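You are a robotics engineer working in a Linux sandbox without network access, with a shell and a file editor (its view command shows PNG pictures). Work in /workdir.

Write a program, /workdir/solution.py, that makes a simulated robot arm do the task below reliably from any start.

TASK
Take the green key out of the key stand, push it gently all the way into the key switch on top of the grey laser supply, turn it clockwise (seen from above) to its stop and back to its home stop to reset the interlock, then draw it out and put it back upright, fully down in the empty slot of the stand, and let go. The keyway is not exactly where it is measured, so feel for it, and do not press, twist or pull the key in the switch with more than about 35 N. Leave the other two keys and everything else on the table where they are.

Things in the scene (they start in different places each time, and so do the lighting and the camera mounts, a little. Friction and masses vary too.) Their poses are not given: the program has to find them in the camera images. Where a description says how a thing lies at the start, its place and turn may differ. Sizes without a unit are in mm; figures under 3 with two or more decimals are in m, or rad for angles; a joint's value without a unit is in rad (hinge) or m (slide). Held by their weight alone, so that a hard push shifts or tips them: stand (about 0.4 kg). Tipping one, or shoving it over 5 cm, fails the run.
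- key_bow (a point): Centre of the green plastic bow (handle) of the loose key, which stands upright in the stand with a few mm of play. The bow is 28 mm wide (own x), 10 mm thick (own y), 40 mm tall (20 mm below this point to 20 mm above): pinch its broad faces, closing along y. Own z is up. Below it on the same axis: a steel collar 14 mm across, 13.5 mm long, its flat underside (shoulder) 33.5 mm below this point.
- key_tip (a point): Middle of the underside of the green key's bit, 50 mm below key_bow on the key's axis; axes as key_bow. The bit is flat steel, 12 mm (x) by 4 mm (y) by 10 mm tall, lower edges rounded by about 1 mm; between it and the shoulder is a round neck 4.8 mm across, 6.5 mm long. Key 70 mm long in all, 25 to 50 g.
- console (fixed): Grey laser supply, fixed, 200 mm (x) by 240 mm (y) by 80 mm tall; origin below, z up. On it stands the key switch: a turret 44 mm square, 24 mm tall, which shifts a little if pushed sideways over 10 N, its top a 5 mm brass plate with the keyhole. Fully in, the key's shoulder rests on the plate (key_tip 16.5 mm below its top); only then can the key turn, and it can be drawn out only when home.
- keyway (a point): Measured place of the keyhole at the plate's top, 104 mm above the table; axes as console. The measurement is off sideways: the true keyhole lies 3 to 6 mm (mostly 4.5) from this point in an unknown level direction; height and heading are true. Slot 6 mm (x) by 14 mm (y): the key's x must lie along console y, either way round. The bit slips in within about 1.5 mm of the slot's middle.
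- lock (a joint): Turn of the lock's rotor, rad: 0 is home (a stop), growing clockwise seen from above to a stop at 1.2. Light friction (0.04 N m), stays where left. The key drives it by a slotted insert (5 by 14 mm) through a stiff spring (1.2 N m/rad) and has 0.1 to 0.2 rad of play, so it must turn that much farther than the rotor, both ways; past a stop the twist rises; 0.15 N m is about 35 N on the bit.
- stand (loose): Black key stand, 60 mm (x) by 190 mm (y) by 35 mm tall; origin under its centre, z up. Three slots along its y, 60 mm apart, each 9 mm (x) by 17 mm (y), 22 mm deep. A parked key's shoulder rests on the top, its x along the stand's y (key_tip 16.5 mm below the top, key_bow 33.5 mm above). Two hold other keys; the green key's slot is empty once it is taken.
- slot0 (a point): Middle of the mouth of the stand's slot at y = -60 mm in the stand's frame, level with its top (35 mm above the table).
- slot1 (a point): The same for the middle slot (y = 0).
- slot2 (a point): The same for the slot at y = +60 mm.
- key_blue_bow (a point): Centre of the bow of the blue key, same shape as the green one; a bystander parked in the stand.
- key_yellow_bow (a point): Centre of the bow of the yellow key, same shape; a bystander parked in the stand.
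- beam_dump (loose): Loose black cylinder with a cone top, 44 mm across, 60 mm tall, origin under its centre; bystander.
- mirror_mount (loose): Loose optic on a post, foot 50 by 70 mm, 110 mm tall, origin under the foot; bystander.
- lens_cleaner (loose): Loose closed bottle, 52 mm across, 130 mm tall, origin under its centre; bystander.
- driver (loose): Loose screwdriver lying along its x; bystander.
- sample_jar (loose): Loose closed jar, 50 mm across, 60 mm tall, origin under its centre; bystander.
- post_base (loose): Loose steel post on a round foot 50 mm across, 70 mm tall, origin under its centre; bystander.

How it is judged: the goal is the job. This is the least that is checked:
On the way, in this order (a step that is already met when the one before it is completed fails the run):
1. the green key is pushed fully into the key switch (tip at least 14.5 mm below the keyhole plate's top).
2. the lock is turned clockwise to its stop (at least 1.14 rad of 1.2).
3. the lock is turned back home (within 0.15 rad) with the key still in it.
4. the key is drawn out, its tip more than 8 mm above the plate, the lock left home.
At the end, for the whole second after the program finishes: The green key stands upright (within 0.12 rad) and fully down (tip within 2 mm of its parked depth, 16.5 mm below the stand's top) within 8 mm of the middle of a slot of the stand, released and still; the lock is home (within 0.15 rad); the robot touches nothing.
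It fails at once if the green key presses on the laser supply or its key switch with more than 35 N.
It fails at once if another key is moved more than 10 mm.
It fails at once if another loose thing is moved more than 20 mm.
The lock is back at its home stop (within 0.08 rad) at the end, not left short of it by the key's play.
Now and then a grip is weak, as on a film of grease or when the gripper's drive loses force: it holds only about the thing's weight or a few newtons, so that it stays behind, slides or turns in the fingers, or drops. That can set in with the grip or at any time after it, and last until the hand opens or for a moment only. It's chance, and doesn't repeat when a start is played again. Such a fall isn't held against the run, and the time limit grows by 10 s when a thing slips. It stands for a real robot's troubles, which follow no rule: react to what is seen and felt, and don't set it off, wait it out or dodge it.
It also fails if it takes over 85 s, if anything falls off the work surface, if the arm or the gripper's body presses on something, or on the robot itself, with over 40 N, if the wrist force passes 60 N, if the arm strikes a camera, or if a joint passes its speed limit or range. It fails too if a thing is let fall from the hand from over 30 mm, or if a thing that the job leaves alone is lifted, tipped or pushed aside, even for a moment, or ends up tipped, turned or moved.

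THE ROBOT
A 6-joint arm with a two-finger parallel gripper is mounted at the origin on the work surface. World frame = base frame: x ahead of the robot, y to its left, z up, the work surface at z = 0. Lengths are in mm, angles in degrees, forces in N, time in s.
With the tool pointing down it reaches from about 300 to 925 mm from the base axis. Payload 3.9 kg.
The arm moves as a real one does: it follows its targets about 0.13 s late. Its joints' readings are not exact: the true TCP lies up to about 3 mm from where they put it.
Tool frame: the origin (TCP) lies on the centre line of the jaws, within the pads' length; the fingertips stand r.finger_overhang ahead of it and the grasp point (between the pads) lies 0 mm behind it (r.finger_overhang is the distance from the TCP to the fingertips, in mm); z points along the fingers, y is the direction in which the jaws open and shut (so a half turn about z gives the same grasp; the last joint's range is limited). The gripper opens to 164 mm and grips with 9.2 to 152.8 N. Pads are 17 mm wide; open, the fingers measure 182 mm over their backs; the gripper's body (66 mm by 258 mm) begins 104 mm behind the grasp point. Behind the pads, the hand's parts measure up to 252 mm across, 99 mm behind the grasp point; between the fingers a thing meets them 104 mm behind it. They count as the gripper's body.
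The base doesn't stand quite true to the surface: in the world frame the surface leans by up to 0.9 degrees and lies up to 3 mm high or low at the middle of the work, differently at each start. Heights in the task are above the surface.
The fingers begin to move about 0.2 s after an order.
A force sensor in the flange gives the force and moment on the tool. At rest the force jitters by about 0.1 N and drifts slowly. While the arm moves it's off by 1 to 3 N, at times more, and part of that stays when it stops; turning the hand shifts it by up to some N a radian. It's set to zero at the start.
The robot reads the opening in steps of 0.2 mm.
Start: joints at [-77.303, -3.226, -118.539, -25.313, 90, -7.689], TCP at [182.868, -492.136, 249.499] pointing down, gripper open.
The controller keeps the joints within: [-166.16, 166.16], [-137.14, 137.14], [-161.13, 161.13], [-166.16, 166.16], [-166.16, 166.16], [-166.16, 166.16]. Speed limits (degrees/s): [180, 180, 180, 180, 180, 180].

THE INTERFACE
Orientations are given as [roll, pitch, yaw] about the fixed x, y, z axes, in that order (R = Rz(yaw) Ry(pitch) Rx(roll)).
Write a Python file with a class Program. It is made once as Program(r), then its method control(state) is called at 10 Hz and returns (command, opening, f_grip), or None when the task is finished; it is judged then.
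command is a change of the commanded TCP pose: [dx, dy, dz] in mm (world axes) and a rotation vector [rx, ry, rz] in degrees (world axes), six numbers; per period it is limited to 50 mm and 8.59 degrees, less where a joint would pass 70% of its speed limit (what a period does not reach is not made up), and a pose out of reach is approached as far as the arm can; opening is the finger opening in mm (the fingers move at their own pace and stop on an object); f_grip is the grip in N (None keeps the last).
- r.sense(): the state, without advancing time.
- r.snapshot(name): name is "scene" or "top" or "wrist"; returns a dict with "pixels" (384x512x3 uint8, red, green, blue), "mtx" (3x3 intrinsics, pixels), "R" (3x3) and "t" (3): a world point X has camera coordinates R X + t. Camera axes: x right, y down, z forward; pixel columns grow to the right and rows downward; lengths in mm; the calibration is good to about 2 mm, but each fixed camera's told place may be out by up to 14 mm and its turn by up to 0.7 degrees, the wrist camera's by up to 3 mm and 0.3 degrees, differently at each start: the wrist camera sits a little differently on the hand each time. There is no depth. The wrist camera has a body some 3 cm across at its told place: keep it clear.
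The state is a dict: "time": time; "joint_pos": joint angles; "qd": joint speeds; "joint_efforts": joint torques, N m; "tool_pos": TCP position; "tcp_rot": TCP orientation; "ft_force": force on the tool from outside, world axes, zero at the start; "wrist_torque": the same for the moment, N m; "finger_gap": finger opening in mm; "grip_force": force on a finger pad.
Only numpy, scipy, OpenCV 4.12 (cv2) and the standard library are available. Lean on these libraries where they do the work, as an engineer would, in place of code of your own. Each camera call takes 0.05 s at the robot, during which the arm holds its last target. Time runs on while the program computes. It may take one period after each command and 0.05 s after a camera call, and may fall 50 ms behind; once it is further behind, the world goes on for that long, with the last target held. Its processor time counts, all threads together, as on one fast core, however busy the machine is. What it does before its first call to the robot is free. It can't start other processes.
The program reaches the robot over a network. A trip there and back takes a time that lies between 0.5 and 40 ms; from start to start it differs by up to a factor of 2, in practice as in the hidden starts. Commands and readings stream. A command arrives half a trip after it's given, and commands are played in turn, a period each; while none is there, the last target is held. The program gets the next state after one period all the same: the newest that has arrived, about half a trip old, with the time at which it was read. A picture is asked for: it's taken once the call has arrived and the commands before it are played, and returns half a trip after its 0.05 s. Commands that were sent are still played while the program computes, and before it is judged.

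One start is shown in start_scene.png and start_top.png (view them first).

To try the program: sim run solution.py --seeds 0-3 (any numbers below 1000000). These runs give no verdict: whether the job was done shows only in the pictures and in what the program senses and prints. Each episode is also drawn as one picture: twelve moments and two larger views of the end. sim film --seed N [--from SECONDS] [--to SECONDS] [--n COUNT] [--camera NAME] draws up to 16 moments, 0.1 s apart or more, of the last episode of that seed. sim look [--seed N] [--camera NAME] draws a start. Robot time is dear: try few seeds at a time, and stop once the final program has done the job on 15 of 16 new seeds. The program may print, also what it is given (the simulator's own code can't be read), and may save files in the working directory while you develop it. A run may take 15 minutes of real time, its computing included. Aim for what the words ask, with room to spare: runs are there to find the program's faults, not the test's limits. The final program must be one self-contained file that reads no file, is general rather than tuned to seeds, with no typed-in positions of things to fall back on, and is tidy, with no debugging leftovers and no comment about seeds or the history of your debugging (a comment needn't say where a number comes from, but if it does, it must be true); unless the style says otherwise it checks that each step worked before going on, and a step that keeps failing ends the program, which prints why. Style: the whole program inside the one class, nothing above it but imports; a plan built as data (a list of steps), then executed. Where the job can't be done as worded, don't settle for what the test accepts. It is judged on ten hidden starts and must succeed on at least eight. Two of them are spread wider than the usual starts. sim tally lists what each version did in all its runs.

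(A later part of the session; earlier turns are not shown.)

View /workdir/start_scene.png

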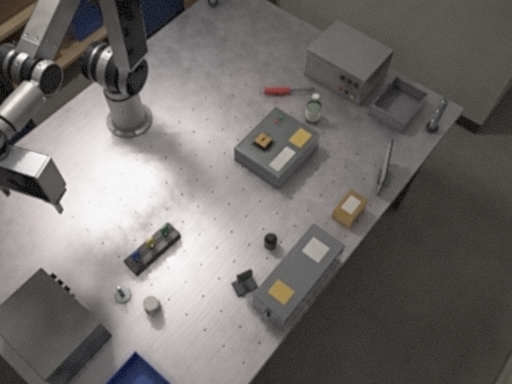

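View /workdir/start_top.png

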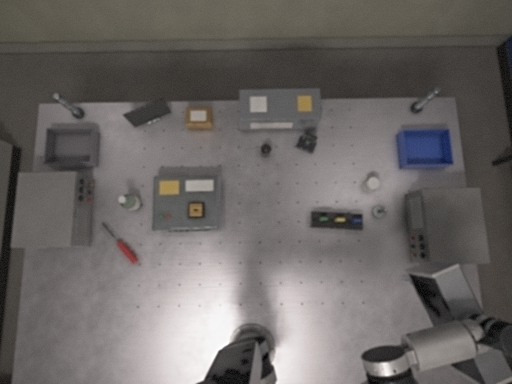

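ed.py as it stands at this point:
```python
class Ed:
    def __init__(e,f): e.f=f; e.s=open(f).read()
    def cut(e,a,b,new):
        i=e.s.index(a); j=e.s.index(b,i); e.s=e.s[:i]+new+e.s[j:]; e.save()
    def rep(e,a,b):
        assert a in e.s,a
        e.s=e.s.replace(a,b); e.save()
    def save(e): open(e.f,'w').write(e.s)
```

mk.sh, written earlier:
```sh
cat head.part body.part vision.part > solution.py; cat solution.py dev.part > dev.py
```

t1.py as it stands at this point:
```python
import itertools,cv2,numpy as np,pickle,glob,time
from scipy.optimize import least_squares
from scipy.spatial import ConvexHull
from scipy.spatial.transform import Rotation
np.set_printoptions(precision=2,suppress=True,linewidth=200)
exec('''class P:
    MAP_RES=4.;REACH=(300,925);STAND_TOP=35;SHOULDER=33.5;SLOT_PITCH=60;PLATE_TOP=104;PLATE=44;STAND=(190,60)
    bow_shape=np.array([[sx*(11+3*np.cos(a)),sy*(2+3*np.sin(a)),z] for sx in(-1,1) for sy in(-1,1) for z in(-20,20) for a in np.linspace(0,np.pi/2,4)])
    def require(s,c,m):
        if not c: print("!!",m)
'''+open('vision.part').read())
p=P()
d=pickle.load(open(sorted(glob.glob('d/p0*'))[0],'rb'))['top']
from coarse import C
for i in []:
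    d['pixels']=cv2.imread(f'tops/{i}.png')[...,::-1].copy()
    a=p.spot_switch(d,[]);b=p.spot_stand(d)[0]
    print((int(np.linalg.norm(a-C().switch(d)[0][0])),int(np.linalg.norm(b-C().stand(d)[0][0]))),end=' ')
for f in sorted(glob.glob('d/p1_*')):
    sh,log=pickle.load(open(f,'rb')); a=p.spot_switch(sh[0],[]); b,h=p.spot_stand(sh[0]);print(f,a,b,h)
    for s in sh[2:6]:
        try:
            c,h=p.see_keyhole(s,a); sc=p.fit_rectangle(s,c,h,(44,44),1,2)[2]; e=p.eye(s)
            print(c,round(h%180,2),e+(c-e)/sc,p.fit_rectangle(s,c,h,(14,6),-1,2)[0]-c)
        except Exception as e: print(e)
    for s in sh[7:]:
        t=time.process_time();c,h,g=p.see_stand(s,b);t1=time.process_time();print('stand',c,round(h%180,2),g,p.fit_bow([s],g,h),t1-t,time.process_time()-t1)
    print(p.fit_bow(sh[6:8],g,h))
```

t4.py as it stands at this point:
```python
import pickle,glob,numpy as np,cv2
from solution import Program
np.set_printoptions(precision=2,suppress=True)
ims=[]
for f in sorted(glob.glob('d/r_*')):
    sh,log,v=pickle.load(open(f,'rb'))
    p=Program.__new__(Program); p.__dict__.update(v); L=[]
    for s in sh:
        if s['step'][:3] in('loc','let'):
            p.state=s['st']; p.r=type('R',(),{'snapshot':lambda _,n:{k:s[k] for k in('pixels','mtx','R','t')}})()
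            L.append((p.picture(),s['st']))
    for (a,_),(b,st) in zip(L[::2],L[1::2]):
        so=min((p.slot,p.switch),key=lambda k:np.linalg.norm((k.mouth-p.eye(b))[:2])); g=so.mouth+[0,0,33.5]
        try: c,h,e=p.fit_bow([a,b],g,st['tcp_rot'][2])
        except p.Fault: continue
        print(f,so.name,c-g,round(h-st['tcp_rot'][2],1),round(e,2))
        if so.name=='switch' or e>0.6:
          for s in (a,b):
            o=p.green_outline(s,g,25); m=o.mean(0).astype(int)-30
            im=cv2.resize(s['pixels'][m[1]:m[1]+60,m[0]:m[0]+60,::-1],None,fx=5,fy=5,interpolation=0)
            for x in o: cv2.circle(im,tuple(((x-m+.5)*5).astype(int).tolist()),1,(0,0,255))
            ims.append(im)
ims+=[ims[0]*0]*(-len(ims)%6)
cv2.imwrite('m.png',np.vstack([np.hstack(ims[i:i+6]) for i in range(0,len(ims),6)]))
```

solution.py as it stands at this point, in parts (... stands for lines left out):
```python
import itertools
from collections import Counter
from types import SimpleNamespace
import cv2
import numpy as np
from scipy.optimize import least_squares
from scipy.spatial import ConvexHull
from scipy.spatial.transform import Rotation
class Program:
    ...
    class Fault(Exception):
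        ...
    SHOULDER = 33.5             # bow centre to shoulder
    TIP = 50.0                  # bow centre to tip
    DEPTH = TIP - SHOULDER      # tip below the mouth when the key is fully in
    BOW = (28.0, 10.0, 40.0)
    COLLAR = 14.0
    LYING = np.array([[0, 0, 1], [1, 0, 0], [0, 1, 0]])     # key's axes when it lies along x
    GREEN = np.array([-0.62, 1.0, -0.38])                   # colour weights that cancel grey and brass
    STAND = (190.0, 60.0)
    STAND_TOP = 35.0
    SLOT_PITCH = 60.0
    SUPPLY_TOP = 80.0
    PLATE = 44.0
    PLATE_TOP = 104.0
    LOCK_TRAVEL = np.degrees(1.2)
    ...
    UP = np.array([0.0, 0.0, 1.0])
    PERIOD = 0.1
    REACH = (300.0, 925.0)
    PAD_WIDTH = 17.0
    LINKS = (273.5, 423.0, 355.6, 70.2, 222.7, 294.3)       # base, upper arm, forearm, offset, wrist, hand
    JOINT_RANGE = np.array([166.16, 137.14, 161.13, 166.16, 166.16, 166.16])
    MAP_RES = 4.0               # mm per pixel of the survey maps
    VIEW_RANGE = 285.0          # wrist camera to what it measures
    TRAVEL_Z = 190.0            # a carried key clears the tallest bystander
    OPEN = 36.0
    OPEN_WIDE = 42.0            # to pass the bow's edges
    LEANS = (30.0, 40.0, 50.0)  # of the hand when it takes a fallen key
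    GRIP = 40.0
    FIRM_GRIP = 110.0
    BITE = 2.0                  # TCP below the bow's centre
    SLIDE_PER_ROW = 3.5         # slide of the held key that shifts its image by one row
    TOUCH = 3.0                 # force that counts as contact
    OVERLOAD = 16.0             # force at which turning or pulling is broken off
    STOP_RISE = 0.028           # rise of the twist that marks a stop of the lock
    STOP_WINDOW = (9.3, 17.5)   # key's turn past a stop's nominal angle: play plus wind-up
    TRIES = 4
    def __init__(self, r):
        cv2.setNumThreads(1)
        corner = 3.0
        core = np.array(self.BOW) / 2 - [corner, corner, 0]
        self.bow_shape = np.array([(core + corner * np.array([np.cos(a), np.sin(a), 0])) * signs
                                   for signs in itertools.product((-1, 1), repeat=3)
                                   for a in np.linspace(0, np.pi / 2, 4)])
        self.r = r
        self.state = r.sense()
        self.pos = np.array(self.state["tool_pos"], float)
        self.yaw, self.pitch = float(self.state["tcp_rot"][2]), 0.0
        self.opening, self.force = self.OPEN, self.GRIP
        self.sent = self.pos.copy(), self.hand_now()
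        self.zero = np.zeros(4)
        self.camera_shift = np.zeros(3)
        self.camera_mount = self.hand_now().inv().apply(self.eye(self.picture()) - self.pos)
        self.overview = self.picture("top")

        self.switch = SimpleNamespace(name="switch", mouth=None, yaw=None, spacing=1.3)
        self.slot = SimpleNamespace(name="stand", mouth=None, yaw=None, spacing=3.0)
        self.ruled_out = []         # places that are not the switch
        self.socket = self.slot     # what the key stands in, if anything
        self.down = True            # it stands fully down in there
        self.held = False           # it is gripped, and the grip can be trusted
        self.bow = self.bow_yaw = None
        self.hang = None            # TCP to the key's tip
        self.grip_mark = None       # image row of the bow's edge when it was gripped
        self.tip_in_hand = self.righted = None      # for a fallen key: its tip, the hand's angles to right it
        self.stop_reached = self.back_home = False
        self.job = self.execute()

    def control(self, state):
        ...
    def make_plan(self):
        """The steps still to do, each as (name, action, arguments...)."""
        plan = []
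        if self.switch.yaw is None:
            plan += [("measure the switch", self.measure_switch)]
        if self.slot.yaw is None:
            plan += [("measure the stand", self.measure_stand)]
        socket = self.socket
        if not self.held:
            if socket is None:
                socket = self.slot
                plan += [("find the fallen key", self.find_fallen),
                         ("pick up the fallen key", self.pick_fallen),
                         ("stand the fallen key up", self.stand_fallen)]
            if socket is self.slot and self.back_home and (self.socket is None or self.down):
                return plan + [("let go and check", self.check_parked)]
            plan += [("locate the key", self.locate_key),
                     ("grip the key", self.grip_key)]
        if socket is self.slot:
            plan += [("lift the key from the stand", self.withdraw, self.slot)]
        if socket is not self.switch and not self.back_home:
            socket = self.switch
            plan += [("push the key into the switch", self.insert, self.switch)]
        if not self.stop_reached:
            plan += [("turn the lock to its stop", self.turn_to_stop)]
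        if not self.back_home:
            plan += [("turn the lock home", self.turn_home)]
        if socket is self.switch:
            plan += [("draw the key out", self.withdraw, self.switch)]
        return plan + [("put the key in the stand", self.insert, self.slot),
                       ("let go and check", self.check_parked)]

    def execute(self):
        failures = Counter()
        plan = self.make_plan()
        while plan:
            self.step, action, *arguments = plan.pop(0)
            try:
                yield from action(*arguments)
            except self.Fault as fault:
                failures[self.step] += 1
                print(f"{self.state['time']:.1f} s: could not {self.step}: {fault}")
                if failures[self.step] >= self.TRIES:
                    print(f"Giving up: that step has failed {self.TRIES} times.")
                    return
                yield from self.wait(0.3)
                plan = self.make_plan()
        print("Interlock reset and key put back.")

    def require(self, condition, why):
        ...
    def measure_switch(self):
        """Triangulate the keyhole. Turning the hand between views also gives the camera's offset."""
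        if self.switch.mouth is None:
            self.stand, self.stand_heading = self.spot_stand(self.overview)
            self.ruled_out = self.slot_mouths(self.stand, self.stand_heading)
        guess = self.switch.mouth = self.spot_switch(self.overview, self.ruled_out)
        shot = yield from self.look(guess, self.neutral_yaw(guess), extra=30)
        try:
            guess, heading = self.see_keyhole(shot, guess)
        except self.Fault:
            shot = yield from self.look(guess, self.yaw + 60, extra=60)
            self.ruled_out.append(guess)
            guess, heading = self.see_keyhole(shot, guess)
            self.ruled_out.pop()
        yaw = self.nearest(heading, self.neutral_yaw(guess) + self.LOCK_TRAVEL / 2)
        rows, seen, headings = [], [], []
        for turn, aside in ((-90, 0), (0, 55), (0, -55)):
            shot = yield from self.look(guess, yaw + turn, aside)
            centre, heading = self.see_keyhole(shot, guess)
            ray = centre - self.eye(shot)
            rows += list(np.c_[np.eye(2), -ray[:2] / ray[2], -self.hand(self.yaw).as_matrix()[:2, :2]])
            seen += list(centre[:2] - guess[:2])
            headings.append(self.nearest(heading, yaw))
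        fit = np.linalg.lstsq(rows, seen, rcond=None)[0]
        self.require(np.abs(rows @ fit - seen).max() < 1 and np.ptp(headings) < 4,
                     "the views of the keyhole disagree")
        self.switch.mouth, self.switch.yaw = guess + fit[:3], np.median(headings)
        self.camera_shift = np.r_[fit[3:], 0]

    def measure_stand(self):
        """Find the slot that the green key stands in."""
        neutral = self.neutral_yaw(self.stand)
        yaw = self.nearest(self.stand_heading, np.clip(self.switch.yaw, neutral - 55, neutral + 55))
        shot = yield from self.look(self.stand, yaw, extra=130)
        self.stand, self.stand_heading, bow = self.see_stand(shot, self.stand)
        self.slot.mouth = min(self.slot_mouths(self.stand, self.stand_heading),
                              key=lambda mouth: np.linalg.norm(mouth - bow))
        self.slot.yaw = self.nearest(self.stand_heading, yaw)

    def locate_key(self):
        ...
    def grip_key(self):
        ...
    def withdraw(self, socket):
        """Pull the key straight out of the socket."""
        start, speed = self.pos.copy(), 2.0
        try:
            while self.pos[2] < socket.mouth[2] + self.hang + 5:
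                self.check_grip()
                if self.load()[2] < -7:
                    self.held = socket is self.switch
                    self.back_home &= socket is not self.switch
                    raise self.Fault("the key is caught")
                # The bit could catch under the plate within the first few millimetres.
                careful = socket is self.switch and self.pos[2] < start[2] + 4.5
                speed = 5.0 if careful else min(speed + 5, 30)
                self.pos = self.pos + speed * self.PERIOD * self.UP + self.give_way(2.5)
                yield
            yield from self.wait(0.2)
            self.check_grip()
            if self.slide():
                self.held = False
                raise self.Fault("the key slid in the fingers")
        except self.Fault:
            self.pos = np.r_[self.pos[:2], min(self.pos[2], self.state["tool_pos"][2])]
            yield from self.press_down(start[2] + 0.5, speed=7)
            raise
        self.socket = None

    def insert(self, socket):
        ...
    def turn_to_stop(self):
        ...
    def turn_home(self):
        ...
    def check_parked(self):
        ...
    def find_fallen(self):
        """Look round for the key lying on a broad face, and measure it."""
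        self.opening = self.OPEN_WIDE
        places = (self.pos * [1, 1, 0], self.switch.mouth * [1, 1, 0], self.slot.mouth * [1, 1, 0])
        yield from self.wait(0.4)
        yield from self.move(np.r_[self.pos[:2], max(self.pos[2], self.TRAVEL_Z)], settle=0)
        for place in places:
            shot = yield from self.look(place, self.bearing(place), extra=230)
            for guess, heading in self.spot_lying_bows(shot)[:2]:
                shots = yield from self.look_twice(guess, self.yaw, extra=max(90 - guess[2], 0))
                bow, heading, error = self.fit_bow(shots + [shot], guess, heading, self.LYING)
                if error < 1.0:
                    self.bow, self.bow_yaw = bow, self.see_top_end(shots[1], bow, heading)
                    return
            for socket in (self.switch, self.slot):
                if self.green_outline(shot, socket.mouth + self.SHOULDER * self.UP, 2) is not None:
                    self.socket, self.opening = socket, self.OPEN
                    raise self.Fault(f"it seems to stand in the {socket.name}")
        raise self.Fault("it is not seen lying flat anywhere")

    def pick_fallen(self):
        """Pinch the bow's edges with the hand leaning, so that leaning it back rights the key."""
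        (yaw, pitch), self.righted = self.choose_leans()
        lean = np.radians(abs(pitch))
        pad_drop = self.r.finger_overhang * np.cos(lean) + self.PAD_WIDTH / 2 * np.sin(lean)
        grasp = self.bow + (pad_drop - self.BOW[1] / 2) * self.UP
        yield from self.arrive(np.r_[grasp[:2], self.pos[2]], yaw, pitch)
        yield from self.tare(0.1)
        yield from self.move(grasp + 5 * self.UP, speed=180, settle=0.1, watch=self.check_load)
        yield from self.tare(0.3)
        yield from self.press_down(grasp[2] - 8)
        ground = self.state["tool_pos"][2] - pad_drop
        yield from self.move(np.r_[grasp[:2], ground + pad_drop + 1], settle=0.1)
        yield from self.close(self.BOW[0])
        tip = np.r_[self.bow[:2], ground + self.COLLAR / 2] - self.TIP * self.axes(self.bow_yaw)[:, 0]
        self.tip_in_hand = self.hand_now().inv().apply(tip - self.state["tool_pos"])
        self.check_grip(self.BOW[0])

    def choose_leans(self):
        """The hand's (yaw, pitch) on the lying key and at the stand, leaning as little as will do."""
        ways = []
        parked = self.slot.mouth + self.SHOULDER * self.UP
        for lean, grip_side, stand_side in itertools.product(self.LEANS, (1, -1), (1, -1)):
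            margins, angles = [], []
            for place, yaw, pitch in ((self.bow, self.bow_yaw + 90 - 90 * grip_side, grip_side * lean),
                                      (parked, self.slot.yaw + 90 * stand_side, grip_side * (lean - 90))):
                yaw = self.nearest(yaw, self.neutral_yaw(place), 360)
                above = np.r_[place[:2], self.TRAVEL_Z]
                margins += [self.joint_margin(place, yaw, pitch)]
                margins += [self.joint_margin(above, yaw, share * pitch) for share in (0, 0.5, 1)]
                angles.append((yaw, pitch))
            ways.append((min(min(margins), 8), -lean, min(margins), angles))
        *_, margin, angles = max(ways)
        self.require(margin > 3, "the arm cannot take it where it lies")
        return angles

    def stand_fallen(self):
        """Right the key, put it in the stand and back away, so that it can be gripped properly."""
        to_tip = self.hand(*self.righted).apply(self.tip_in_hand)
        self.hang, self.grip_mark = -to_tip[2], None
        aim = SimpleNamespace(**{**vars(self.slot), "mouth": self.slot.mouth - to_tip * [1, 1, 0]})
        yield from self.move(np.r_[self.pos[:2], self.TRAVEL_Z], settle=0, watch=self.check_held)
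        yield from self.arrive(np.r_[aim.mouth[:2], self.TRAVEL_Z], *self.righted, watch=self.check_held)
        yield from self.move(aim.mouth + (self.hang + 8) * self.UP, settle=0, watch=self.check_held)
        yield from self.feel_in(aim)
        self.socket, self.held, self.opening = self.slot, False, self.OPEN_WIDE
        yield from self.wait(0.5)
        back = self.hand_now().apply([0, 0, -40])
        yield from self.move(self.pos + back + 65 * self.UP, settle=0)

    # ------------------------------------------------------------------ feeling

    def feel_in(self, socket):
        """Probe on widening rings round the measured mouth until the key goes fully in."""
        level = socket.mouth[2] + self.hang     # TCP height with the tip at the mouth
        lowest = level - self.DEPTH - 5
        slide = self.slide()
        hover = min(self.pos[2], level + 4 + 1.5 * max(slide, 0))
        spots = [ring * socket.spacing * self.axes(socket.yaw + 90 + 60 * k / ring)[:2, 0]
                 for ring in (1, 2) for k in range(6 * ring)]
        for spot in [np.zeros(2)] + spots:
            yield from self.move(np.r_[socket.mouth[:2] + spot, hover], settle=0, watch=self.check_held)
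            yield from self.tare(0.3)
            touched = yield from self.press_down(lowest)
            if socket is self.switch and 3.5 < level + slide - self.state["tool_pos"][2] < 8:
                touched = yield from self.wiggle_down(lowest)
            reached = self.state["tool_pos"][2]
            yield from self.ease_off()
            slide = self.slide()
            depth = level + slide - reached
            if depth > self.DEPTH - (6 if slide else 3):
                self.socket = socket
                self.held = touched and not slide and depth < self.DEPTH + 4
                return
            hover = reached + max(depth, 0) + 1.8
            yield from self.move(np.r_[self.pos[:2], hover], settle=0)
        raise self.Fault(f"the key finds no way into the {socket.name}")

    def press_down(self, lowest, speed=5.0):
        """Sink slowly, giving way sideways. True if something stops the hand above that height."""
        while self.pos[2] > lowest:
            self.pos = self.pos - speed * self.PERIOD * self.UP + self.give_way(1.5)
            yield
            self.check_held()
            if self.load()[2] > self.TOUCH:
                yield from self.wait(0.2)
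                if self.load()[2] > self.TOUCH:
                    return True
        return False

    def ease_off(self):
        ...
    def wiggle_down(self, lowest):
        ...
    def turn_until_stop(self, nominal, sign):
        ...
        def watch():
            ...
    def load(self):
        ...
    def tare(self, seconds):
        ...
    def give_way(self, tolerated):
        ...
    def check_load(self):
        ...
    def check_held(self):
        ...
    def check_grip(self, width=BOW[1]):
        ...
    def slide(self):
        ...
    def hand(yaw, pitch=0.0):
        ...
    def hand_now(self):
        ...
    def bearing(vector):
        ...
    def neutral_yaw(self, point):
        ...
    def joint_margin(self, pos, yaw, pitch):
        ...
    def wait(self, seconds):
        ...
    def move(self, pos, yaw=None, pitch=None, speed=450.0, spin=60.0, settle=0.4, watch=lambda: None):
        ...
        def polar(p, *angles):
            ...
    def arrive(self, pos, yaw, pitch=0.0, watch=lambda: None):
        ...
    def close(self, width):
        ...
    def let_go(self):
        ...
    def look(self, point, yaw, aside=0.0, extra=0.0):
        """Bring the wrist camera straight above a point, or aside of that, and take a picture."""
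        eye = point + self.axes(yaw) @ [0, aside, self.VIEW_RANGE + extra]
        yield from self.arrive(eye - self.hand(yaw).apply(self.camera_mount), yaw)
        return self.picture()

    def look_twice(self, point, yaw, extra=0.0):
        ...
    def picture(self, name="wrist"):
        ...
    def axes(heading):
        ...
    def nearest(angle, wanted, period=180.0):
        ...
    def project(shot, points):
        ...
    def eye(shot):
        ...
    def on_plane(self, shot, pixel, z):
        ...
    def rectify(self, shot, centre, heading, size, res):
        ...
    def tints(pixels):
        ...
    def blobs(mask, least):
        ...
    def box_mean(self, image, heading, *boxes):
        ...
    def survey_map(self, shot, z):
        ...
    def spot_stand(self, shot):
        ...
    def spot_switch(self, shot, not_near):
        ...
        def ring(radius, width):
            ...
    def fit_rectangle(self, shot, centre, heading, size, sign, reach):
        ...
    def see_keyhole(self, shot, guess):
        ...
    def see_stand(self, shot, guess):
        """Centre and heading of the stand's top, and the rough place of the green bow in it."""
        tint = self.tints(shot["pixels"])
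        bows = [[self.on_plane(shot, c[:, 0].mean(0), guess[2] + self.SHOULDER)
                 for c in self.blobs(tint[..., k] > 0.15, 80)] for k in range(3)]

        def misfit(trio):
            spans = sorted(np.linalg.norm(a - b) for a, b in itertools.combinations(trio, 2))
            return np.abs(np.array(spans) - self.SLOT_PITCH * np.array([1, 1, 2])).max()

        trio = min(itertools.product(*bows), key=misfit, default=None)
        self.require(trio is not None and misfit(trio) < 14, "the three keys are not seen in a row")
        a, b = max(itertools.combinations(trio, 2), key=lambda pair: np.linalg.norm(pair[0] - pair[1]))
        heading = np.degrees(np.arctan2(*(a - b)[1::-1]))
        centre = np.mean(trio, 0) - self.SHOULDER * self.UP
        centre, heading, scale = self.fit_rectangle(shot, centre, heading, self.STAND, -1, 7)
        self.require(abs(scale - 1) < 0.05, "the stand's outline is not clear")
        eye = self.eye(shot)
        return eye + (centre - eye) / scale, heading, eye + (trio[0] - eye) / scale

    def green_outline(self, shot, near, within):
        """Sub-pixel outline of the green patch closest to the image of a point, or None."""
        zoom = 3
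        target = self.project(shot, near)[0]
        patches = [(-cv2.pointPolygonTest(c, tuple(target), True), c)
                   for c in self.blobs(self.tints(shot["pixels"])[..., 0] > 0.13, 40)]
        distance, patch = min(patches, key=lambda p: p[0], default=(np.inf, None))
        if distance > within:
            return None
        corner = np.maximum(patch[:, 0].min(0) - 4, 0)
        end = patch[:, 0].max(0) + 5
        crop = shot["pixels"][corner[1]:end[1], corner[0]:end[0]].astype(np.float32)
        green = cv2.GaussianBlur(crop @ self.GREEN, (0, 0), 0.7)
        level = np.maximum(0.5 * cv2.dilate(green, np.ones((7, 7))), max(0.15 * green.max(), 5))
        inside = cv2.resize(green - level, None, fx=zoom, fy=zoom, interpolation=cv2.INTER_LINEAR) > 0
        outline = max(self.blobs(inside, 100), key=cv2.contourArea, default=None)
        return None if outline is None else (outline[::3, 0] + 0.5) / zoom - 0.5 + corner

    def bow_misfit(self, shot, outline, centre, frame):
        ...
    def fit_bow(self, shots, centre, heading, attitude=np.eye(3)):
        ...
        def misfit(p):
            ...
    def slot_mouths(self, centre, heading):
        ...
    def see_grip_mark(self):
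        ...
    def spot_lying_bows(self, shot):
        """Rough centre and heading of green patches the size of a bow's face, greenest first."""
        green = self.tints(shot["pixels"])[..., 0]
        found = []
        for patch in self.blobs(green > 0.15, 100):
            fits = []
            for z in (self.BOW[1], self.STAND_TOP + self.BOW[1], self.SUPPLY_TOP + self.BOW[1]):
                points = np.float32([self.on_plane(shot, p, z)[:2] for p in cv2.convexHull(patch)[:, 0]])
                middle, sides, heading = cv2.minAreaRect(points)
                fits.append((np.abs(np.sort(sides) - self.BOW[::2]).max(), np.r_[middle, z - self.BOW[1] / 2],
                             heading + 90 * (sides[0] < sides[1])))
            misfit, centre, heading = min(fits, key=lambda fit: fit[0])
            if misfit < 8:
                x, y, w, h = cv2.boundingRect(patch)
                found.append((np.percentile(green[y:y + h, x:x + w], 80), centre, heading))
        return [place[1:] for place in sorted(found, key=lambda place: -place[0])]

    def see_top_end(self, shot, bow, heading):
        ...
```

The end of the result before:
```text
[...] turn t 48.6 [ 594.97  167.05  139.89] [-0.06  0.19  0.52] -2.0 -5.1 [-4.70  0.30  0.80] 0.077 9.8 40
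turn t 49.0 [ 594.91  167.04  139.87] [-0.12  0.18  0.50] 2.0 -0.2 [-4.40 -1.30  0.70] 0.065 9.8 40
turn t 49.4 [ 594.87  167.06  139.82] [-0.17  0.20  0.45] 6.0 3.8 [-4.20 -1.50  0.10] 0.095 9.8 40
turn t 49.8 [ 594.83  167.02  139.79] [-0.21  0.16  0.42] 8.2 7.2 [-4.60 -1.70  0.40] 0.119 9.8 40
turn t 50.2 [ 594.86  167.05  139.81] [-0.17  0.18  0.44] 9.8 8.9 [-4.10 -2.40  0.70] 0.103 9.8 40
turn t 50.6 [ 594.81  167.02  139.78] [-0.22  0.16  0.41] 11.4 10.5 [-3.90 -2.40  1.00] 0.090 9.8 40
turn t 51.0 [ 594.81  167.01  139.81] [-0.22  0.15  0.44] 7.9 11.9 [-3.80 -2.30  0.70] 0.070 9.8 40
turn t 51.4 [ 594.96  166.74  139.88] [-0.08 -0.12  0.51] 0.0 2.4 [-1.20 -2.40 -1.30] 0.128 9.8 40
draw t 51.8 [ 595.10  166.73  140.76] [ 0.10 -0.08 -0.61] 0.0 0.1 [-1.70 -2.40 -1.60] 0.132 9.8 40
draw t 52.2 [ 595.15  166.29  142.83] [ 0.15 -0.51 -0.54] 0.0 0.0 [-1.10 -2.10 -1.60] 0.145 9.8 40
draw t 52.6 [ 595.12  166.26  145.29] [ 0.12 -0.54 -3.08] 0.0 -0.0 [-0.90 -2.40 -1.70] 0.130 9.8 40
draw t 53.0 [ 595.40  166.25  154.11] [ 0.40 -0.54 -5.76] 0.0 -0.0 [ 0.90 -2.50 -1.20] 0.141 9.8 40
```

```bash
cd /workdir; python3 - <<'E'
import pickle,glob,cv2,numpy as np
from solution import Program
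p=Program.__new__(Program)
d=pickle.load(open(sorted(glob.glob('d/p0*'))[0],'rb'))
rows=[]
for cy,cx in((-680,420),(680,480)):
  r=[]
  for z in (100,130,160,190):
    a=p.rectify(d['top'],np.array([cx,cy,z]),0,(460,460),1.2)[0].mean(2);b=p.rectify(d['scene'],np.array([cx,cy,z]),0,(460,460),1.2)[0].mean(2)
    E=lambda i:np.clip(np.hypot(*np.gradient(cv2.GaussianBlur(np.log(i+5),(0,0),2)))*9000,0,255)
    r.append(cv2.merge([E(a),E(a),E(b)]))
  rows.append(np.hstack(r))
cv2.imwrite('m.png',np.vstack(rows))
for f in sorted(glob.glob('d/r_*')):
    sh,log,v=pickle.load(open(f,'rb')); p.__dict__.update(v); o=[]
    for s in sh:
        if s['step'].startswith('measure'):
            t=p.tints(s['pixels'])
            if 'switch' in s['step']:
                u,w=p.project(s,p.switch.mouth)[0].astype(int); o.append(np.percentile(t[w-18:w+18,u-18:u+18,2],25))
            else:
                P=[p.project(s,m+[0,0,53])[0].astype(int) for m in p.slot_mouths(p.stand,p.stand_heading)]
                o+=[max(np.sort(t[w-18:w+18,u-12:u+12,k].ravel())[-150] for u,w in P) for k in range(3)]
    print(f,np.round(o,2))
E
```

View /workdir/m.png

```text
d/r_430_230.pkl [0.36 0.37 0.36 0.37 0.23 0.34 0.34]
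d/r_430_320.pkl [0.34 0.36 0.35 0.36 0.26 0.34 0.34]
d/r_490_240.pkl [0.33 0.34 0.35 0.35 0.23 0.26 0.28]
d/r_500_250.pkl [0.37 0.38 0.38 0.38 0.25 0.38 0.32]
d/r_520_290.pkl [0.36 0.36 0.34 0.36 0.14 0.33 0.29]
d/r_540_190.pkl [0.35 0.36 0.35 0.36 0.19 0.25 0.33]
d/r_540_70.pkl [0.38 0.38 0.39 0.39 0.23 0.31 0.37]
d/r_550_210.pkl [0.34 0.35 0.35 0.33 0.21 0.31 0.36]
d/r_580_40.pkl [0.31 0.31 0.32 0.33 0.23 0.27 0.28]
d/r_580_80.pkl [0.38 0.37 0.38 0.37 0.25 0.36 0.33]
d/r_590_130.pkl [0.34 0.35 0.33 0.35 0.2  0.33 0.29]
d/r_590_170.pkl [0.36 0.36 0.36 0.38 0.27 0.35 0.35]
d/r_590_320.pkl [0.34 0.35 0.36 0.35 0.22 0.3  0.32]
d/r_610_250.pkl [0.35 0.35 0.37 0.35 0.22 0.29 0.33]
d/r_650_120.pkl [0.37 0.37 0.36 0.37 0.29 0.3  0.31]
[ WARN:0@0.685] global loadsave.cpp:1063 imwrite_ Unsupported depth image for selected encoder is fallbacked to CV_8U.
```

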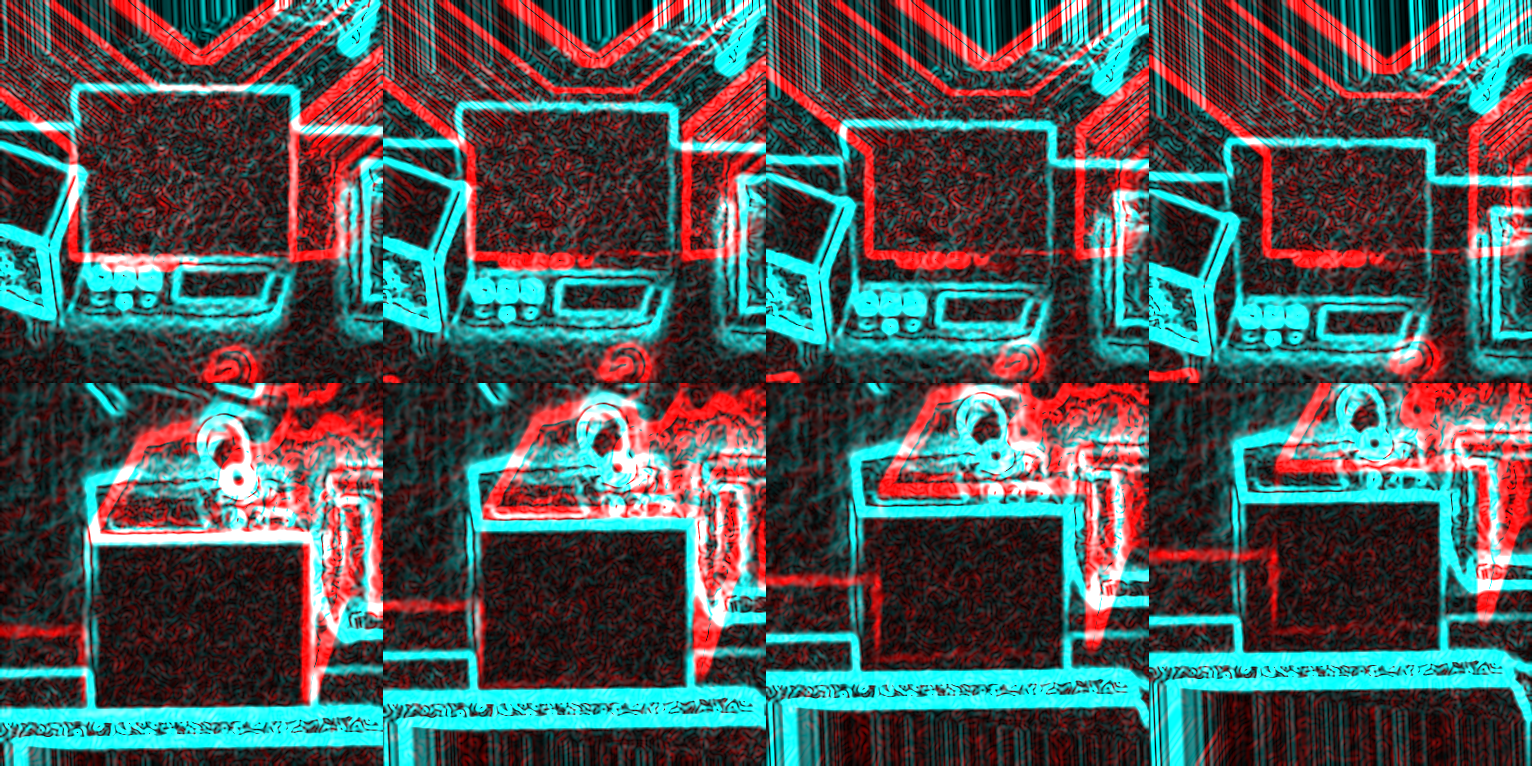

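```bash
cd /workdir; python3 - <<'E'
from ed import Ed
e=Ed('vision.part')
e.rep('''                 for c in self.blobs(tint[..., k] > 0.15, 80)] for k in range(3)]
''','''                 for level in (0.08, 0.14) for c in self.blobs(tint[..., k] > level, 80)] for k in range(3)]
        bows = [[p for p in places if np.linalg.norm(p - guess) < 2 * self.SLOT_PITCH] for places in bows]
''')
e.rep("[..., 0] > 0.13, 40","[..., 0] > 0.1, 60"); e.rep("green > 0.15, 100","green > 0.12, 100")
Ed('head.part').rep("(30.0, 40.0, 50.0)","(30.0, 38.0, 50.0)")
e=Ed('body.part')
e.rep('''        for lean, grip_side, stand_side in itertools.product(self.LEANS, (1, -1), (1, -1)):''','''        # The least lean keeps the hand's body above the supply, but brings it low at the stand.
        leans = self.LEANS if np.linalg.norm(self.bow - self.switch.mouth) < 240 else self.LEANS[1:]
        for lean, grip_side, stand_side in itertools.product(leans, (1, -1), (1, -1)):''')
e.rep('''                plan += [("find the fallen key", self.find_fallen),
                         ("pick up the fallen key", self.pick_fallen),
                         ("stand the fallen key up", self.stand_fallen)]
''','''                if self.tip_in_hand is None:
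                    plan += [("find the fallen key", self.find_fallen),
                             ("pick up the fallen key", self.pick_fallen)]
                plan += [("stand the fallen key up", self.stand_fallen)]
''')
e.rep('''        self.check_grip(self.BOW[0])
''','')
e.rep('''        yield from self.close(self.BOW[0])
''','''        yield from self.close(self.BOW[0])
        self.check_grip(self.BOW[0])
''')
e.rep('''        yield from self.move(aim.mouth + (self.hang + 8) * self.UP, settle=0, watch=self.check_held)
        yield from self.feel_in(aim)
        self.socket, self.held, self.opening = self.slot, False, self.OPEN_WIDE
''','''        yield from self.move(aim.mouth + (self.hang + 8) * self.UP, settle=0, watch=self.check_held)
        try:
            yield from self.feel_in(aim)
        except self.Fault:
            other_side = self.nearest(self.yaw + 180, self.neutral_yaw(self.pos), 360), self.pitch
            if self.joint_margin(self.pos, *other_side) > 5:
                self.righted = other_side
            raise
        self.socket, self.held, self.tip_in_hand = self.slot, False, None
        self.opening = self.OPEN_WIDE
''')
e.rep('''            self.held = False
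            self.socket = next(''','''            self.held, self.tip_in_hand = False, None
            self.socket = next(''')
e.cut("            depth = level + slide - reached","            yield from self.move(np.r_[self.pos[:2], hover]",'''            depth = level + max(slide, 0) - reached
            if depth > self.DEPTH - (6 if slide > 0 else 3) and slide > -12:
                self.socket = socket
                self.held = touched and not slide and depth < self.DEPTH + 3
                return
            self.require(depth > -8 or slide, f"something stops the hand above the {socket.name}")
            hover = reached + max(level + slide - reached, 0) + 1.8
''')
e.rep('''            self.check_held()
            if self.load()[2] > self.TOUCH:''','''            self.check_held()
            if self.state["tool_pos"][2] - self.pos[2] > 3 + 0.25 * speed:
                self.pos = np.r_[self.pos[:2], self.state["tool_pos"][2]]
                raise self.Fault("something stops the arm")
            if self.load()[2] > self.TOUCH:''')
e.rep('''            yield from self.press_down(start[2] + 0.5, speed=7)''','''            yield from self.wait(0.4)
            yield from self.press_down(start[2] + 0.5, speed=6)''')
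e.rep("            if self.slide():\n","            if self.slide() > 0:\n")
e.rep("        failures = Counter()\n","");e.rep("failures[self.step]","self.failures[self.step]")
e.rep("        self.job = self.execute()","        self.step, self.failures = None, Counter()\n        self.job = self.execute()")
e.rep("        self.ruled_out = []","        self.stand = self.stand_heading = None\n        self.ruled_out = []")
e.rep('''        shot = yield from self.look(self.stand, yaw, extra=130)''','''        retry_turn = 40 * self.failures[self.step] * np.sign(neutral - yaw)
        shot = yield from self.look(self.stand, yaw + retry_turn, extra=130)''')
e.rep('''        eye = point + self.axes(yaw) @ [0, aside,''','''        aside *= (-1) ** self.failures[self.step]       # a retry sees other reflections
        eye = point + self.axes(yaw) @ [0, aside,''')
e.rep("shot = yield from self.look(guess, yaw + turn, aside)","shot = yield from self.look(guess, yaw + turn, aside, 15 * self.failures[self.step])")
E
sh mk.sh; sed -i 's/        print(f,so/        if e==np.inf: continue\n        print(f,so/' t4.py; python3 t4.py | awk '{print $NF}' | xargs; sed -n 1,420p solution.py; sim run drop.py --seeds 16
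```

```text
0.31 0.22 0.42 0.25 0.41 0.32 0.36 0.39 0.4 0.3 0.42 0.36 0.37 0.37 0.3 0.36 0.42 0.42 0.43 0.45 0.31 0.29 0.34 0.41 0.28 0.46 0.53 0.26 0.35 0.26 0.34 0.35 0.35 0.32 0.36 0.26
import itertools
from collections import Counter
from types import SimpleNamespace

import cv2
import numpy as np
from scipy.optimize import least_squares
from scipy.spatial import ConvexHull
from scipy.spatial.transform import Rotation


class Program:
    """Resets the laser interlock with the green key. Units: mm, degrees, N, N m, s.

    The job is a list of steps (see make_plan). A step is a generator that sets the hand's
    target and yields once per control period. A step that goes wrong raises Fault, and the
    list is built anew from what is then known about the key and the lock.
    """

    class Fault(Exception):
        """A step did not work."""

    # The things.
    SHOULDER = 33.5             # bow centre to shoulder
    TIP = 50.0                  # bow centre to tip
    DEPTH = TIP - SHOULDER      # tip below the mouth when the key is fully in
    BOW = (28.0, 10.0, 40.0)
    COLLAR = 14.0
    LYING = np.array([[0, 0, 1], [1, 0, 0], [0, 1, 0]])     # key's axes when it lies along x
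    GREEN = np.array([-0.62, 1.0, -0.38])                   # colour weights that cancel grey and brass
    STAND = (190.0, 60.0)
    STAND_TOP = 35.0
    SLOT_PITCH = 60.0
    SUPPLY_TOP = 80.0
    PLATE = 44.0
    PLATE_TOP = 104.0
    LOCK_TRAVEL = np.degrees(1.2)

    # The robot and the way it works.
    UP = np.array([0.0, 0.0, 1.0])
    PERIOD = 0.1
    REACH = (300.0, 925.0)
    PAD_WIDTH = 17.0
    LINKS = (273.5, 423.0, 355.6, 70.2, 222.7, 294.3)       # base, upper arm, forearm, offset, wrist, hand
    JOINT_RANGE = np.array([166.16, 137.14, 161.13, 166.16, 166.16, 166.16])
    MAP_RES = 4.0               # mm per pixel of the survey maps
    VIEW_RANGE = 285.0          # wrist camera to what it measures
    TRAVEL_Z = 190.0            # a carried key clears the tallest bystander
    OPEN = 36.0
    OPEN_WIDE = 42.0            # to pass the bow's edges
    LEANS = (30.0, 38.0, 50.0)  # of the hand when it takes a fallen key
    GRIP = 40.0
    FIRM_GRIP = 110.0
    BITE = 2.0                  # TCP below the bow's centre
    SLIDE_PER_ROW = 3.5         # slide of the held key that shifts its image by one row
    TOUCH = 3.0                 # force that counts as contact
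    OVERLOAD = 16.0             # force at which turning or pulling is broken off
    STOP_RISE = 0.028           # rise of the twist that marks a stop of the lock
    STOP_WINDOW = (9.3, 17.5)   # key's turn past a stop's nominal angle: play plus wind-up
    TRIES = 4

    def __init__(self, r):
        cv2.setNumThreads(1)
        corner = 3.0
        core = np.array(self.BOW) / 2 - [corner, corner, 0]
        self.bow_shape = np.array([(core + corner * np.array([np.cos(a), np.sin(a), 0])) * signs
                                   for signs in itertools.product((-1, 1), repeat=3)
                                   for a in np.linspace(0, np.pi / 2, 4)])
        self.r = r
        self.state = r.sense()
        self.pos = np.array(self.state["tool_pos"], float)
        self.yaw, self.pitch = float(self.state["tcp_rot"][2]), 0.0
        self.opening, self.force = self.OPEN, self.GRIP
        self.sent = self.pos.copy(), self.hand_now()
        self.zero = np.zeros(4)
        self.camera_shift = np.zeros(3)
        self.camera_mount = self.hand_now().inv().apply(self.eye(self.picture()) - self.pos)
        self.overview = self.picture("top")

        self.switch = SimpleNamespace(name="switch", mouth=None, yaw=None, spacing=1.3)
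        self.slot = SimpleNamespace(name="stand", mouth=None, yaw=None, spacing=3.0)
        self.stand = self.stand_heading = None
        self.ruled_out = []         # places that are not the switch
        self.socket = self.slot     # what the key stands in, if anything
        self.down = True            # it stands fully down in there
        self.held = False           # it is gripped, and the grip can be trusted
        self.bow = self.bow_yaw = None
        self.hang = None            # TCP to the key's tip
        self.grip_mark = None       # image row of the bow's edge when it was gripped
        self.tip_in_hand = self.righted = None      # for a fallen key: its tip, the hand's angles to right it
        self.stop_reached = self.back_home = False
        self.step, self.failures = None, Counter()
        self.job = self.execute()

    def control(self, state):
        self.state = state
        if next(self.job, "over") == "over":
            return None
        pos, rot = self.sent
        self.sent = self.pos.copy(), self.hand(self.yaw, self.pitch)
        turn = (self.sent[1] * rot.inv()).as_rotvec(degrees=True)
        return np.r_[self.pos - pos, turn], self.opening, self.force

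    # ------------------------------------------------------------------ the plan

    def make_plan(self):
        """The steps still to do, each as (name, action, arguments...)."""
        plan = []
        if self.switch.yaw is None:
            plan += [("measure the switch", self.measure_switch)]
        if self.slot.yaw is None:
            plan += [("measure the stand", self.measure_stand)]
        socket = self.socket
        if not self.held:
            if socket is None:
                socket = self.slot
                if self.tip_in_hand is None:
                    plan += [("find the fallen key", self.find_fallen),
                             ("pick up the fallen key", self.pick_fallen)]
                plan += [("stand the fallen key up", self.stand_fallen)]
            if socket is self.slot and self.back_home and (self.socket is None or self.down):
                return plan + [("let go and check", self.check_parked)]
            plan += [("locate the key", self.locate_key),
                     ("grip the key", self.grip_key)]
        if socket is self.slot:
            plan += [("lift the key from the stand", self.withdraw, self.slot)]
        if socket is not self.switch and not self.back_home:
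            socket = self.switch
            plan += [("push the key into the switch", self.insert, self.switch)]
        if not self.stop_reached:
            plan += [("turn the lock to its stop", self.turn_to_stop)]
        if not self.back_home:
            plan += [("turn the lock home", self.turn_home)]
        if socket is self.switch:
            plan += [("draw the key out", self.withdraw, self.switch)]
        return plan + [("put the key in the stand", self.insert, self.slot),
                       ("let go and check", self.check_parked)]

    def execute(self):
        plan = self.make_plan()
        while plan:
            self.step, action, *arguments = plan.pop(0)
            try:
                yield from action(*arguments)
            except self.Fault as fault:
                self.failures[self.step] += 1
                print(f"{self.state['time']:.1f} s: could not {self.step}: {fault}")
                if self.failures[self.step] >= self.TRIES:
                    print(f"Giving up: that step has failed {self.TRIES} times.")
                    return
                yield from self.wait(0.3)
                plan = self.make_plan()
        print("Interlock reset and key put back.")

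    def require(self, condition, why):
        if not condition:
            raise self.Fault(why)

    # ------------------------------------------------------------------ the steps

    def measure_switch(self):
        """Triangulate the keyhole. Turning the hand between views also gives the camera's offset."""
        if self.switch.mouth is None:
            self.stand, self.stand_heading = self.spot_stand(self.overview)
            self.ruled_out = self.slot_mouths(self.stand, self.stand_heading)
        guess = self.switch.mouth = self.spot_switch(self.overview, self.ruled_out)
        shot = yield from self.look(guess, self.neutral_yaw(guess), extra=30)
        try:
            guess, heading = self.see_keyhole(shot, guess)
        except self.Fault:
            shot = yield from self.look(guess, self.yaw + 60, extra=60)
            self.ruled_out.append(guess)
            guess, heading = self.see_keyhole(shot, guess)
            self.ruled_out.pop()
        yaw = self.nearest(heading, self.neutral_yaw(guess) + self.LOCK_TRAVEL / 2)
        rows, seen, headings = [], [], []
        for turn, aside in ((-90, 0), (0, 55), (0, -55)):
            shot = yield from self.look(guess, yaw + turn, aside, 15 * self.failures[self.step])
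            centre, heading = self.see_keyhole(shot, guess)
            ray = centre - self.eye(shot)
            rows += list(np.c_[np.eye(2), -ray[:2] / ray[2], -self.hand(self.yaw).as_matrix()[:2, :2]])
            seen += list(centre[:2] - guess[:2])
            headings.append(self.nearest(heading, yaw))
        fit = np.linalg.lstsq(rows, seen, rcond=None)[0]
        self.require(np.abs(rows @ fit - seen).max() < 1 and np.ptp(headings) < 4,
                     "the views of the keyhole disagree")
        self.switch.mouth, self.switch.yaw = guess + fit[:3], np.median(headings)
        self.camera_shift = np.r_[fit[3:], 0]

    def measure_stand(self):
        """Find the slot that the green key stands in."""
        neutral = self.neutral_yaw(self.stand)
        yaw = self.nearest(self.stand_heading, np.clip(self.switch.yaw, neutral - 55, neutral + 55))
        retry_turn = 40 * self.failures[self.step] * np.sign(neutral - yaw)
        shot = yield from self.look(self.stand, yaw + retry_turn, extra=130)
        self.stand, self.stand_heading, bow = self.see_stand(shot, self.stand)
        self.slot.mouth = min(self.slot_mouths(self.stand, self.stand_heading),
                              key=lambda mouth: np.linalg.norm(mouth - bow))
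        self.slot.yaw = self.nearest(self.stand_heading, yaw)

    def locate_key(self):
        """Let go of the key in its socket if need be, and measure its bow from two sides."""
        socket, first_look = self.socket, self.bow is None
        yaw = socket.yaw if socket is self.slot else np.clip(self.yaw, socket.yaw - 85, socket.yaw + 15)
        yield from self.let_go()
        guess = socket.mouth + self.SHOULDER * self.UP
        shots = yield from self.look_twice(guess + self.BOW[2] / 2 * self.UP, yaw)
        self.socket = socket if first_look else None
        bow, bow_yaw, error = self.fit_bow(shots, guess, yaw)
        self.require(error < 1.3 and np.abs(bow - guess)[:2].max() < 7,
                     f"the key is not standing upright in the {socket.name}")
        self.socket, self.bow, self.bow_yaw = socket, bow, bow_yaw
        if first_look:
            # The key is certain to fit where it stands, so stay close to that.
            socket.mouth = bow - self.SHOULDER * self.UP + np.clip(guess - bow, -1.2, 1.2)
        seated = socket.mouth[2] + self.SHOULDER
        self.down = bow[2] < seated + 4
        if self.down:
            self.bow[2] = seated

    def grip_key(self):
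        yield from self.arrive(self.bow + self.BOW[2] * self.UP, self.bow_yaw)
        yield from self.tare(0.2)
        yield from self.move(self.bow - self.BITE * self.UP, speed=70, settle=0.2, watch=self.check_load)
        yield from self.close(self.BOW[1])
        self.hang = self.state["tool_pos"][2] - self.bow[2] + self.TIP
        if self.socket is self.switch and self.down:
            seated = yield from self.press_down(self.pos[2] - 6)
            self.require(seated, "the key's shoulder is not felt on the plate")
            self.hang = self.state["tool_pos"][2] - self.switch.mouth[2] + self.DEPTH
            yield from self.ease_off()
        self.grip_mark = self.see_grip_mark()
        self.held = True
        if not self.down:
            self.socket, self.down = None, True
            raise self.Fault("the key was not fully down")

    def withdraw(self, socket):
        """Pull the key straight out of the socket."""
        start, speed = self.pos.copy(), 2.0
        try:
            while self.pos[2] < socket.mouth[2] + self.hang + 5:
                self.check_grip()
                if self.load()[2] < -7:
                    self.held = socket is self.switch
                    self.back_home &= socket is not self.switch
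                    raise self.Fault("the key is caught")
                # The bit could catch under the plate within the first few millimetres.
                careful = socket is self.switch and self.pos[2] < start[2] + 4.5
                speed = 5.0 if careful else min(speed + 5, 30)
                self.pos = self.pos + speed * self.PERIOD * self.UP + self.give_way(2.5)
                yield
            yield from self.wait(0.2)
            self.check_grip()
            if self.slide() > 0:
                self.held = False
                raise self.Fault("the key slid in the fingers")
        except self.Fault:
            self.pos = np.r_[self.pos[:2], min(self.pos[2], self.state["tool_pos"][2])]
            yield from self.wait(0.4)
            yield from self.press_down(start[2] + 0.5, speed=6)
            raise
        self.socket = None

    def insert(self, socket):
        """Carry the key over the socket and seat it."""
        above = socket.mouth + (self.hang + 32) * self.UP
        if np.linalg.norm((self.pos - above)[:2]) > 20:
            yield from self.move(np.r_[self.pos[:2], self.TRAVEL_Z], settle=0, watch=self.check_held)
            if above[2] < self.TRAVEL_Z - 15:
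                yield from self.move(np.r_[above[:2], self.TRAVEL_Z], socket.yaw, settle=0, watch=self.check_held)
        yield from self.arrive(above, socket.yaw, watch=self.check_held)
        yield from self.feel_in(socket)
        self.require(self.held or socket is self.slot, "the key slid in the fingers")

    def turn_to_stop(self):
        yield from self.turn_until_stop(self.switch.yaw - self.LOCK_TRAVEL, -1)
        self.stop_reached = True

    def turn_home(self):
        yield from self.turn_until_stop(self.switch.yaw, 1)
        # Within the key's play: this lines the bit up with the keyhole and leaves the rotor home.
        yield from self.move(self.pos, self.switch.yaw, settle=0.1, watch=self.check_grip)
        self.back_home = True

    def check_parked(self):
        yield from self.locate_key()
        self.require(self.down, "the key is not fully down")

    def find_fallen(self):
        """Look round for the key lying on a broad face, and measure it."""
        self.opening = self.OPEN_WIDE
        places = (self.pos * [1, 1, 0], self.switch.mouth * [1, 1, 0], self.slot.mouth * [1, 1, 0])
        yield from self.wait(0.4)
        yield from self.move(np.r_[self.pos[:2], max(self.pos[2], self.TRAVEL_Z)], settle=0)
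        for place in places:
            shot = yield from self.look(place, self.bearing(place), extra=230)
            for guess, heading in self.spot_lying_bows(shot)[:2]:
                shots = yield from self.look_twice(guess, self.yaw, extra=max(90 - guess[2], 0))
                bow, heading, error = self.fit_bow(shots + [shot], guess, heading, self.LYING)
                if error < 1.0:
                    self.bow, self.bow_yaw = bow, self.see_top_end(shots[1], bow, heading)
                    return
            for socket in (self.switch, self.slot):
                if self.green_outline(shot, socket.mouth + self.SHOULDER * self.UP, 2) is not None:
                    self.socket, self.opening = socket, self.OPEN
                    raise self.Fault(f"it seems to stand in the {socket.name}")
        raise self.Fault("it is not seen lying flat anywhere")

    def pick_fallen(self):
        """Pinch the bow's edges with the hand leaning, so that leaning it back rights the key."""
        (yaw, pitch), self.righted = self.choose_leans()
        lean = np.radians(abs(pitch))
        pad_drop = self.r.finger_overhang * np.cos(lean) + self.PAD_WIDTH / 2 * np.sin(lean)
        grasp = self.bow + (pad_drop - self.BOW[1] / 2) * self.UP
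        yield from self.arrive(np.r_[grasp[:2], self.pos[2]], yaw, pitch)
        yield from self.tare(0.1)
        yield from self.move(grasp + 5 * self.UP, speed=180, settle=0.1, watch=self.check_load)
        yield from self.tare(0.3)
        yield from self.press_down(grasp[2] - 8)
        ground = self.state["tool_pos"][2] - pad_drop
        yield from self.move(np.r_[grasp[:2], ground + pad_drop + 1], settle=0.1)
        yield from self.close(self.BOW[0])
        self.check_grip(self.BOW[0])
        tip = np.r_[self.bow[:2], ground + self.COLLAR / 2] - self.TIP * self.axes(self.bow_yaw)[:, 0]
        self.tip_in_hand = self.hand_now().inv().apply(tip - self.state["tool_pos"])

    def choose_leans(self):
        """The hand's (yaw, pitch) on the lying key and at the stand, leaning as little as will do."""
        ways = []
        parked = self.slot.mouth + self.SHOULDER * self.UP
        # The least lean keeps the hand's body above the supply, but brings it low at the stand.
        leans = self.LEANS if np.linalg.norm(self.bow - self.switch.mouth) < 240 else self.LEANS[1:]
        for lean, grip_side, stand_side in itertools.product(leans, (1, -1), (1, -1)):
            margins, angles = [], []
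            for place, yaw, pitch in ((self.bow, self.bow_yaw + 90 - 90 * grip_side, grip_side * lean),
                                      (parked, self.slot.yaw + 90 * stand_side, grip_side * (lean - 90))):
                yaw = self.nearest(yaw, self.neutral_yaw(place), 360)
                above = np.r_[place[:2], self.TRAVEL_Z]
                margins += [self.joint_margin(place, yaw, pitch)]
                margins += [self.joint_margin(above, yaw, share * pitch) for share in (0, 0.5, 1)]
                angles.append((yaw, pitch))
            ways.append((min(min(margins), 8), -lean, min(margins), angles))
        *_, margin, angles = max(ways)
        self.require(margin > 3, "the arm cannot take it where it lies")
        return angles

    def stand_fallen(self):
        """Right the key, put it in the stand and back away, so that it can be gripped properly."""
        to_tip = self.hand(*self.righted).apply(self.tip_in_hand)
        self.hang, self.grip_mark = -to_tip[2], None
        aim = SimpleNamespace(**{**vars(self.slot), "mouth": self.slot.mouth - to_tip * [1, 1, 0]})
        yield from self.move(np.r_[self.pos[:2], self.TRAVEL_Z], settle=0, watch=self.check_held)
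        yield from self.arrive(np.r_[aim.mouth[:2], self.TRAVEL_Z], *self.righted, watch=self.check_held)
        yield from self.move(aim.mouth + (self.hang + 8) * self.UP, settle=0, watch=self.check_held)
        try:
            yield from self.feel_in(aim)
        except self.Fault:
            other_side = self.nearest(self.yaw + 180, self.neutral_yaw(self.pos), 360), self.pitch
            if self.joint_margin(self.pos, *other_side) > 5:
                self.righted = other_side
            raise
        self.socket, self.held, self.tip_in_hand = self.slot, False, None
        self.opening = self.OPEN_WIDE
        yield from self.wait(0.5)
        back = self.hand_now().apply([0, 0, -40])
        yield from self.move(self.pos + back + 65 * self.UP, settle=0)

    # ------------------------------------------------------------------ feeling

    def feel_in(self, socket):
        """Probe on widening rings round the measured mouth until the key goes fully in."""
        level = socket.mouth[2] + self.hang     # TCP height with the tip at the mouth
        lowest = level - self.DEPTH - 5
        slide = self.slide()
        hover = min(self.pos[2], level + 4 + 1.5 * max(slide, 0))
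        spots = [ring * socket.spacing * self.axes(socket.yaw + 90 + 60 * k / ring)[:2, 0]
                 for ring in (1, 2) for k in range(6 * ring)]
        for spot in [np.zeros(2)] + spots:
            yield from self.move(np.r_[socket.mouth[:2] + spot, hover], settle=0, watch=self.check_held)
            yield from self.tare(0.3)
            touched = yield from self.press_down(lowest)
            if socket is self.switch and 3.5 < level + slide - self.state["tool_pos"][2] < 8:
                touched = yield from self.wiggle_down(lowest)
            reached = self.state["tool_pos"][2]
            yield from self.ease_off()
            slide = self.slide()
            depth = level + max(slide, 0) - reached
            if depth > self.DEPTH - (6 if slide > 0 else 3) and slide > -12:
                self.socket = socket
                self.held = touched and not slide and depth < self.DEPTH + 3
                return
            self.require(depth > -8 or slide, f"something stops the hand above the {socket.name}")
            hover = reached + max(level + slide - reached, 0) + 1.8
            yield from self.move(np.r_[self.pos[:2], hover], settle=0)
        raise self.Fault(f"the key finds no way into the {socket.name}")

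    def press_down(self, lowest, speed=5.0):
        """Sink slowly, giving way sideways. True if something stops the hand above that height."""
        while self.pos[2] > lowest:
            self.pos = self.pos - speed * self.PERIOD * self.UP + self.give_way(1.5)
            yield
            self.check_held()
            if self.state["tool_pos"][2] - self.pos[2] > 3 + 0.25 * speed:
                self.pos = np.r_[self.pos[:2], self.state["tool_pos"][2]]
                raise self.Fault("something stops the arm")
            if self.load()[2] > self.TOUCH:
                yield from self.wait(0.2)
                if self.load()[2] > self.TOUCH:
                    return True
        return False

    def ease_off(self):
        """Rise just enough to take the pressure off what the key rests on."""
        self.pos = np.r_[self.pos[:2], self.state["tool_pos"][2] + 0.25]
        yield from self.wait(0.2)
        for _ in range(7):
            if self.load()[2] < self.TOUCH:
                break
            self.pos = self.pos + 0.07 * self.UP
seed 16: ran (59.23 s, 0.37 s of it while the program computed)
  peaks (forces smoothed over 0.04 s; joint_speed as a share of its limit): {'wrist_N': 5.96, 'joint_speed': 0.47}
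  printed:
    20.6 s: could not push the key into the switch: the key has left the fingers
    27.9 s: could not find the fallen key: it is not seen lying flat anywhere
    37.8 s: could not find the fallen key: it is not seen lying flat anywhere
    48.0 s: could not find the fallen key: it is not seen lying flat anywhere
    57.9 s: could not find the fallen key: it is not seen lying flat anywhere
    Giving up: that step has failed 4 times.
    d/r_520_290.pkl {'bow': [[-0.35, 0.37, -0.22, -0.23, 0.29], [0.0, 0.0, 0.0, 0.0, inf], [0.0, 0.0, 0.0, 0.0, inf], [0.0, 0.0, 0.0, 0.0, inf]], 'mark': [206.07, 205.59]} weak [(20.2, 0.0), (20.5, 0.0)]
seed 16 drawn, picture: /workdir/pics/film_32_16.png
1 run
```

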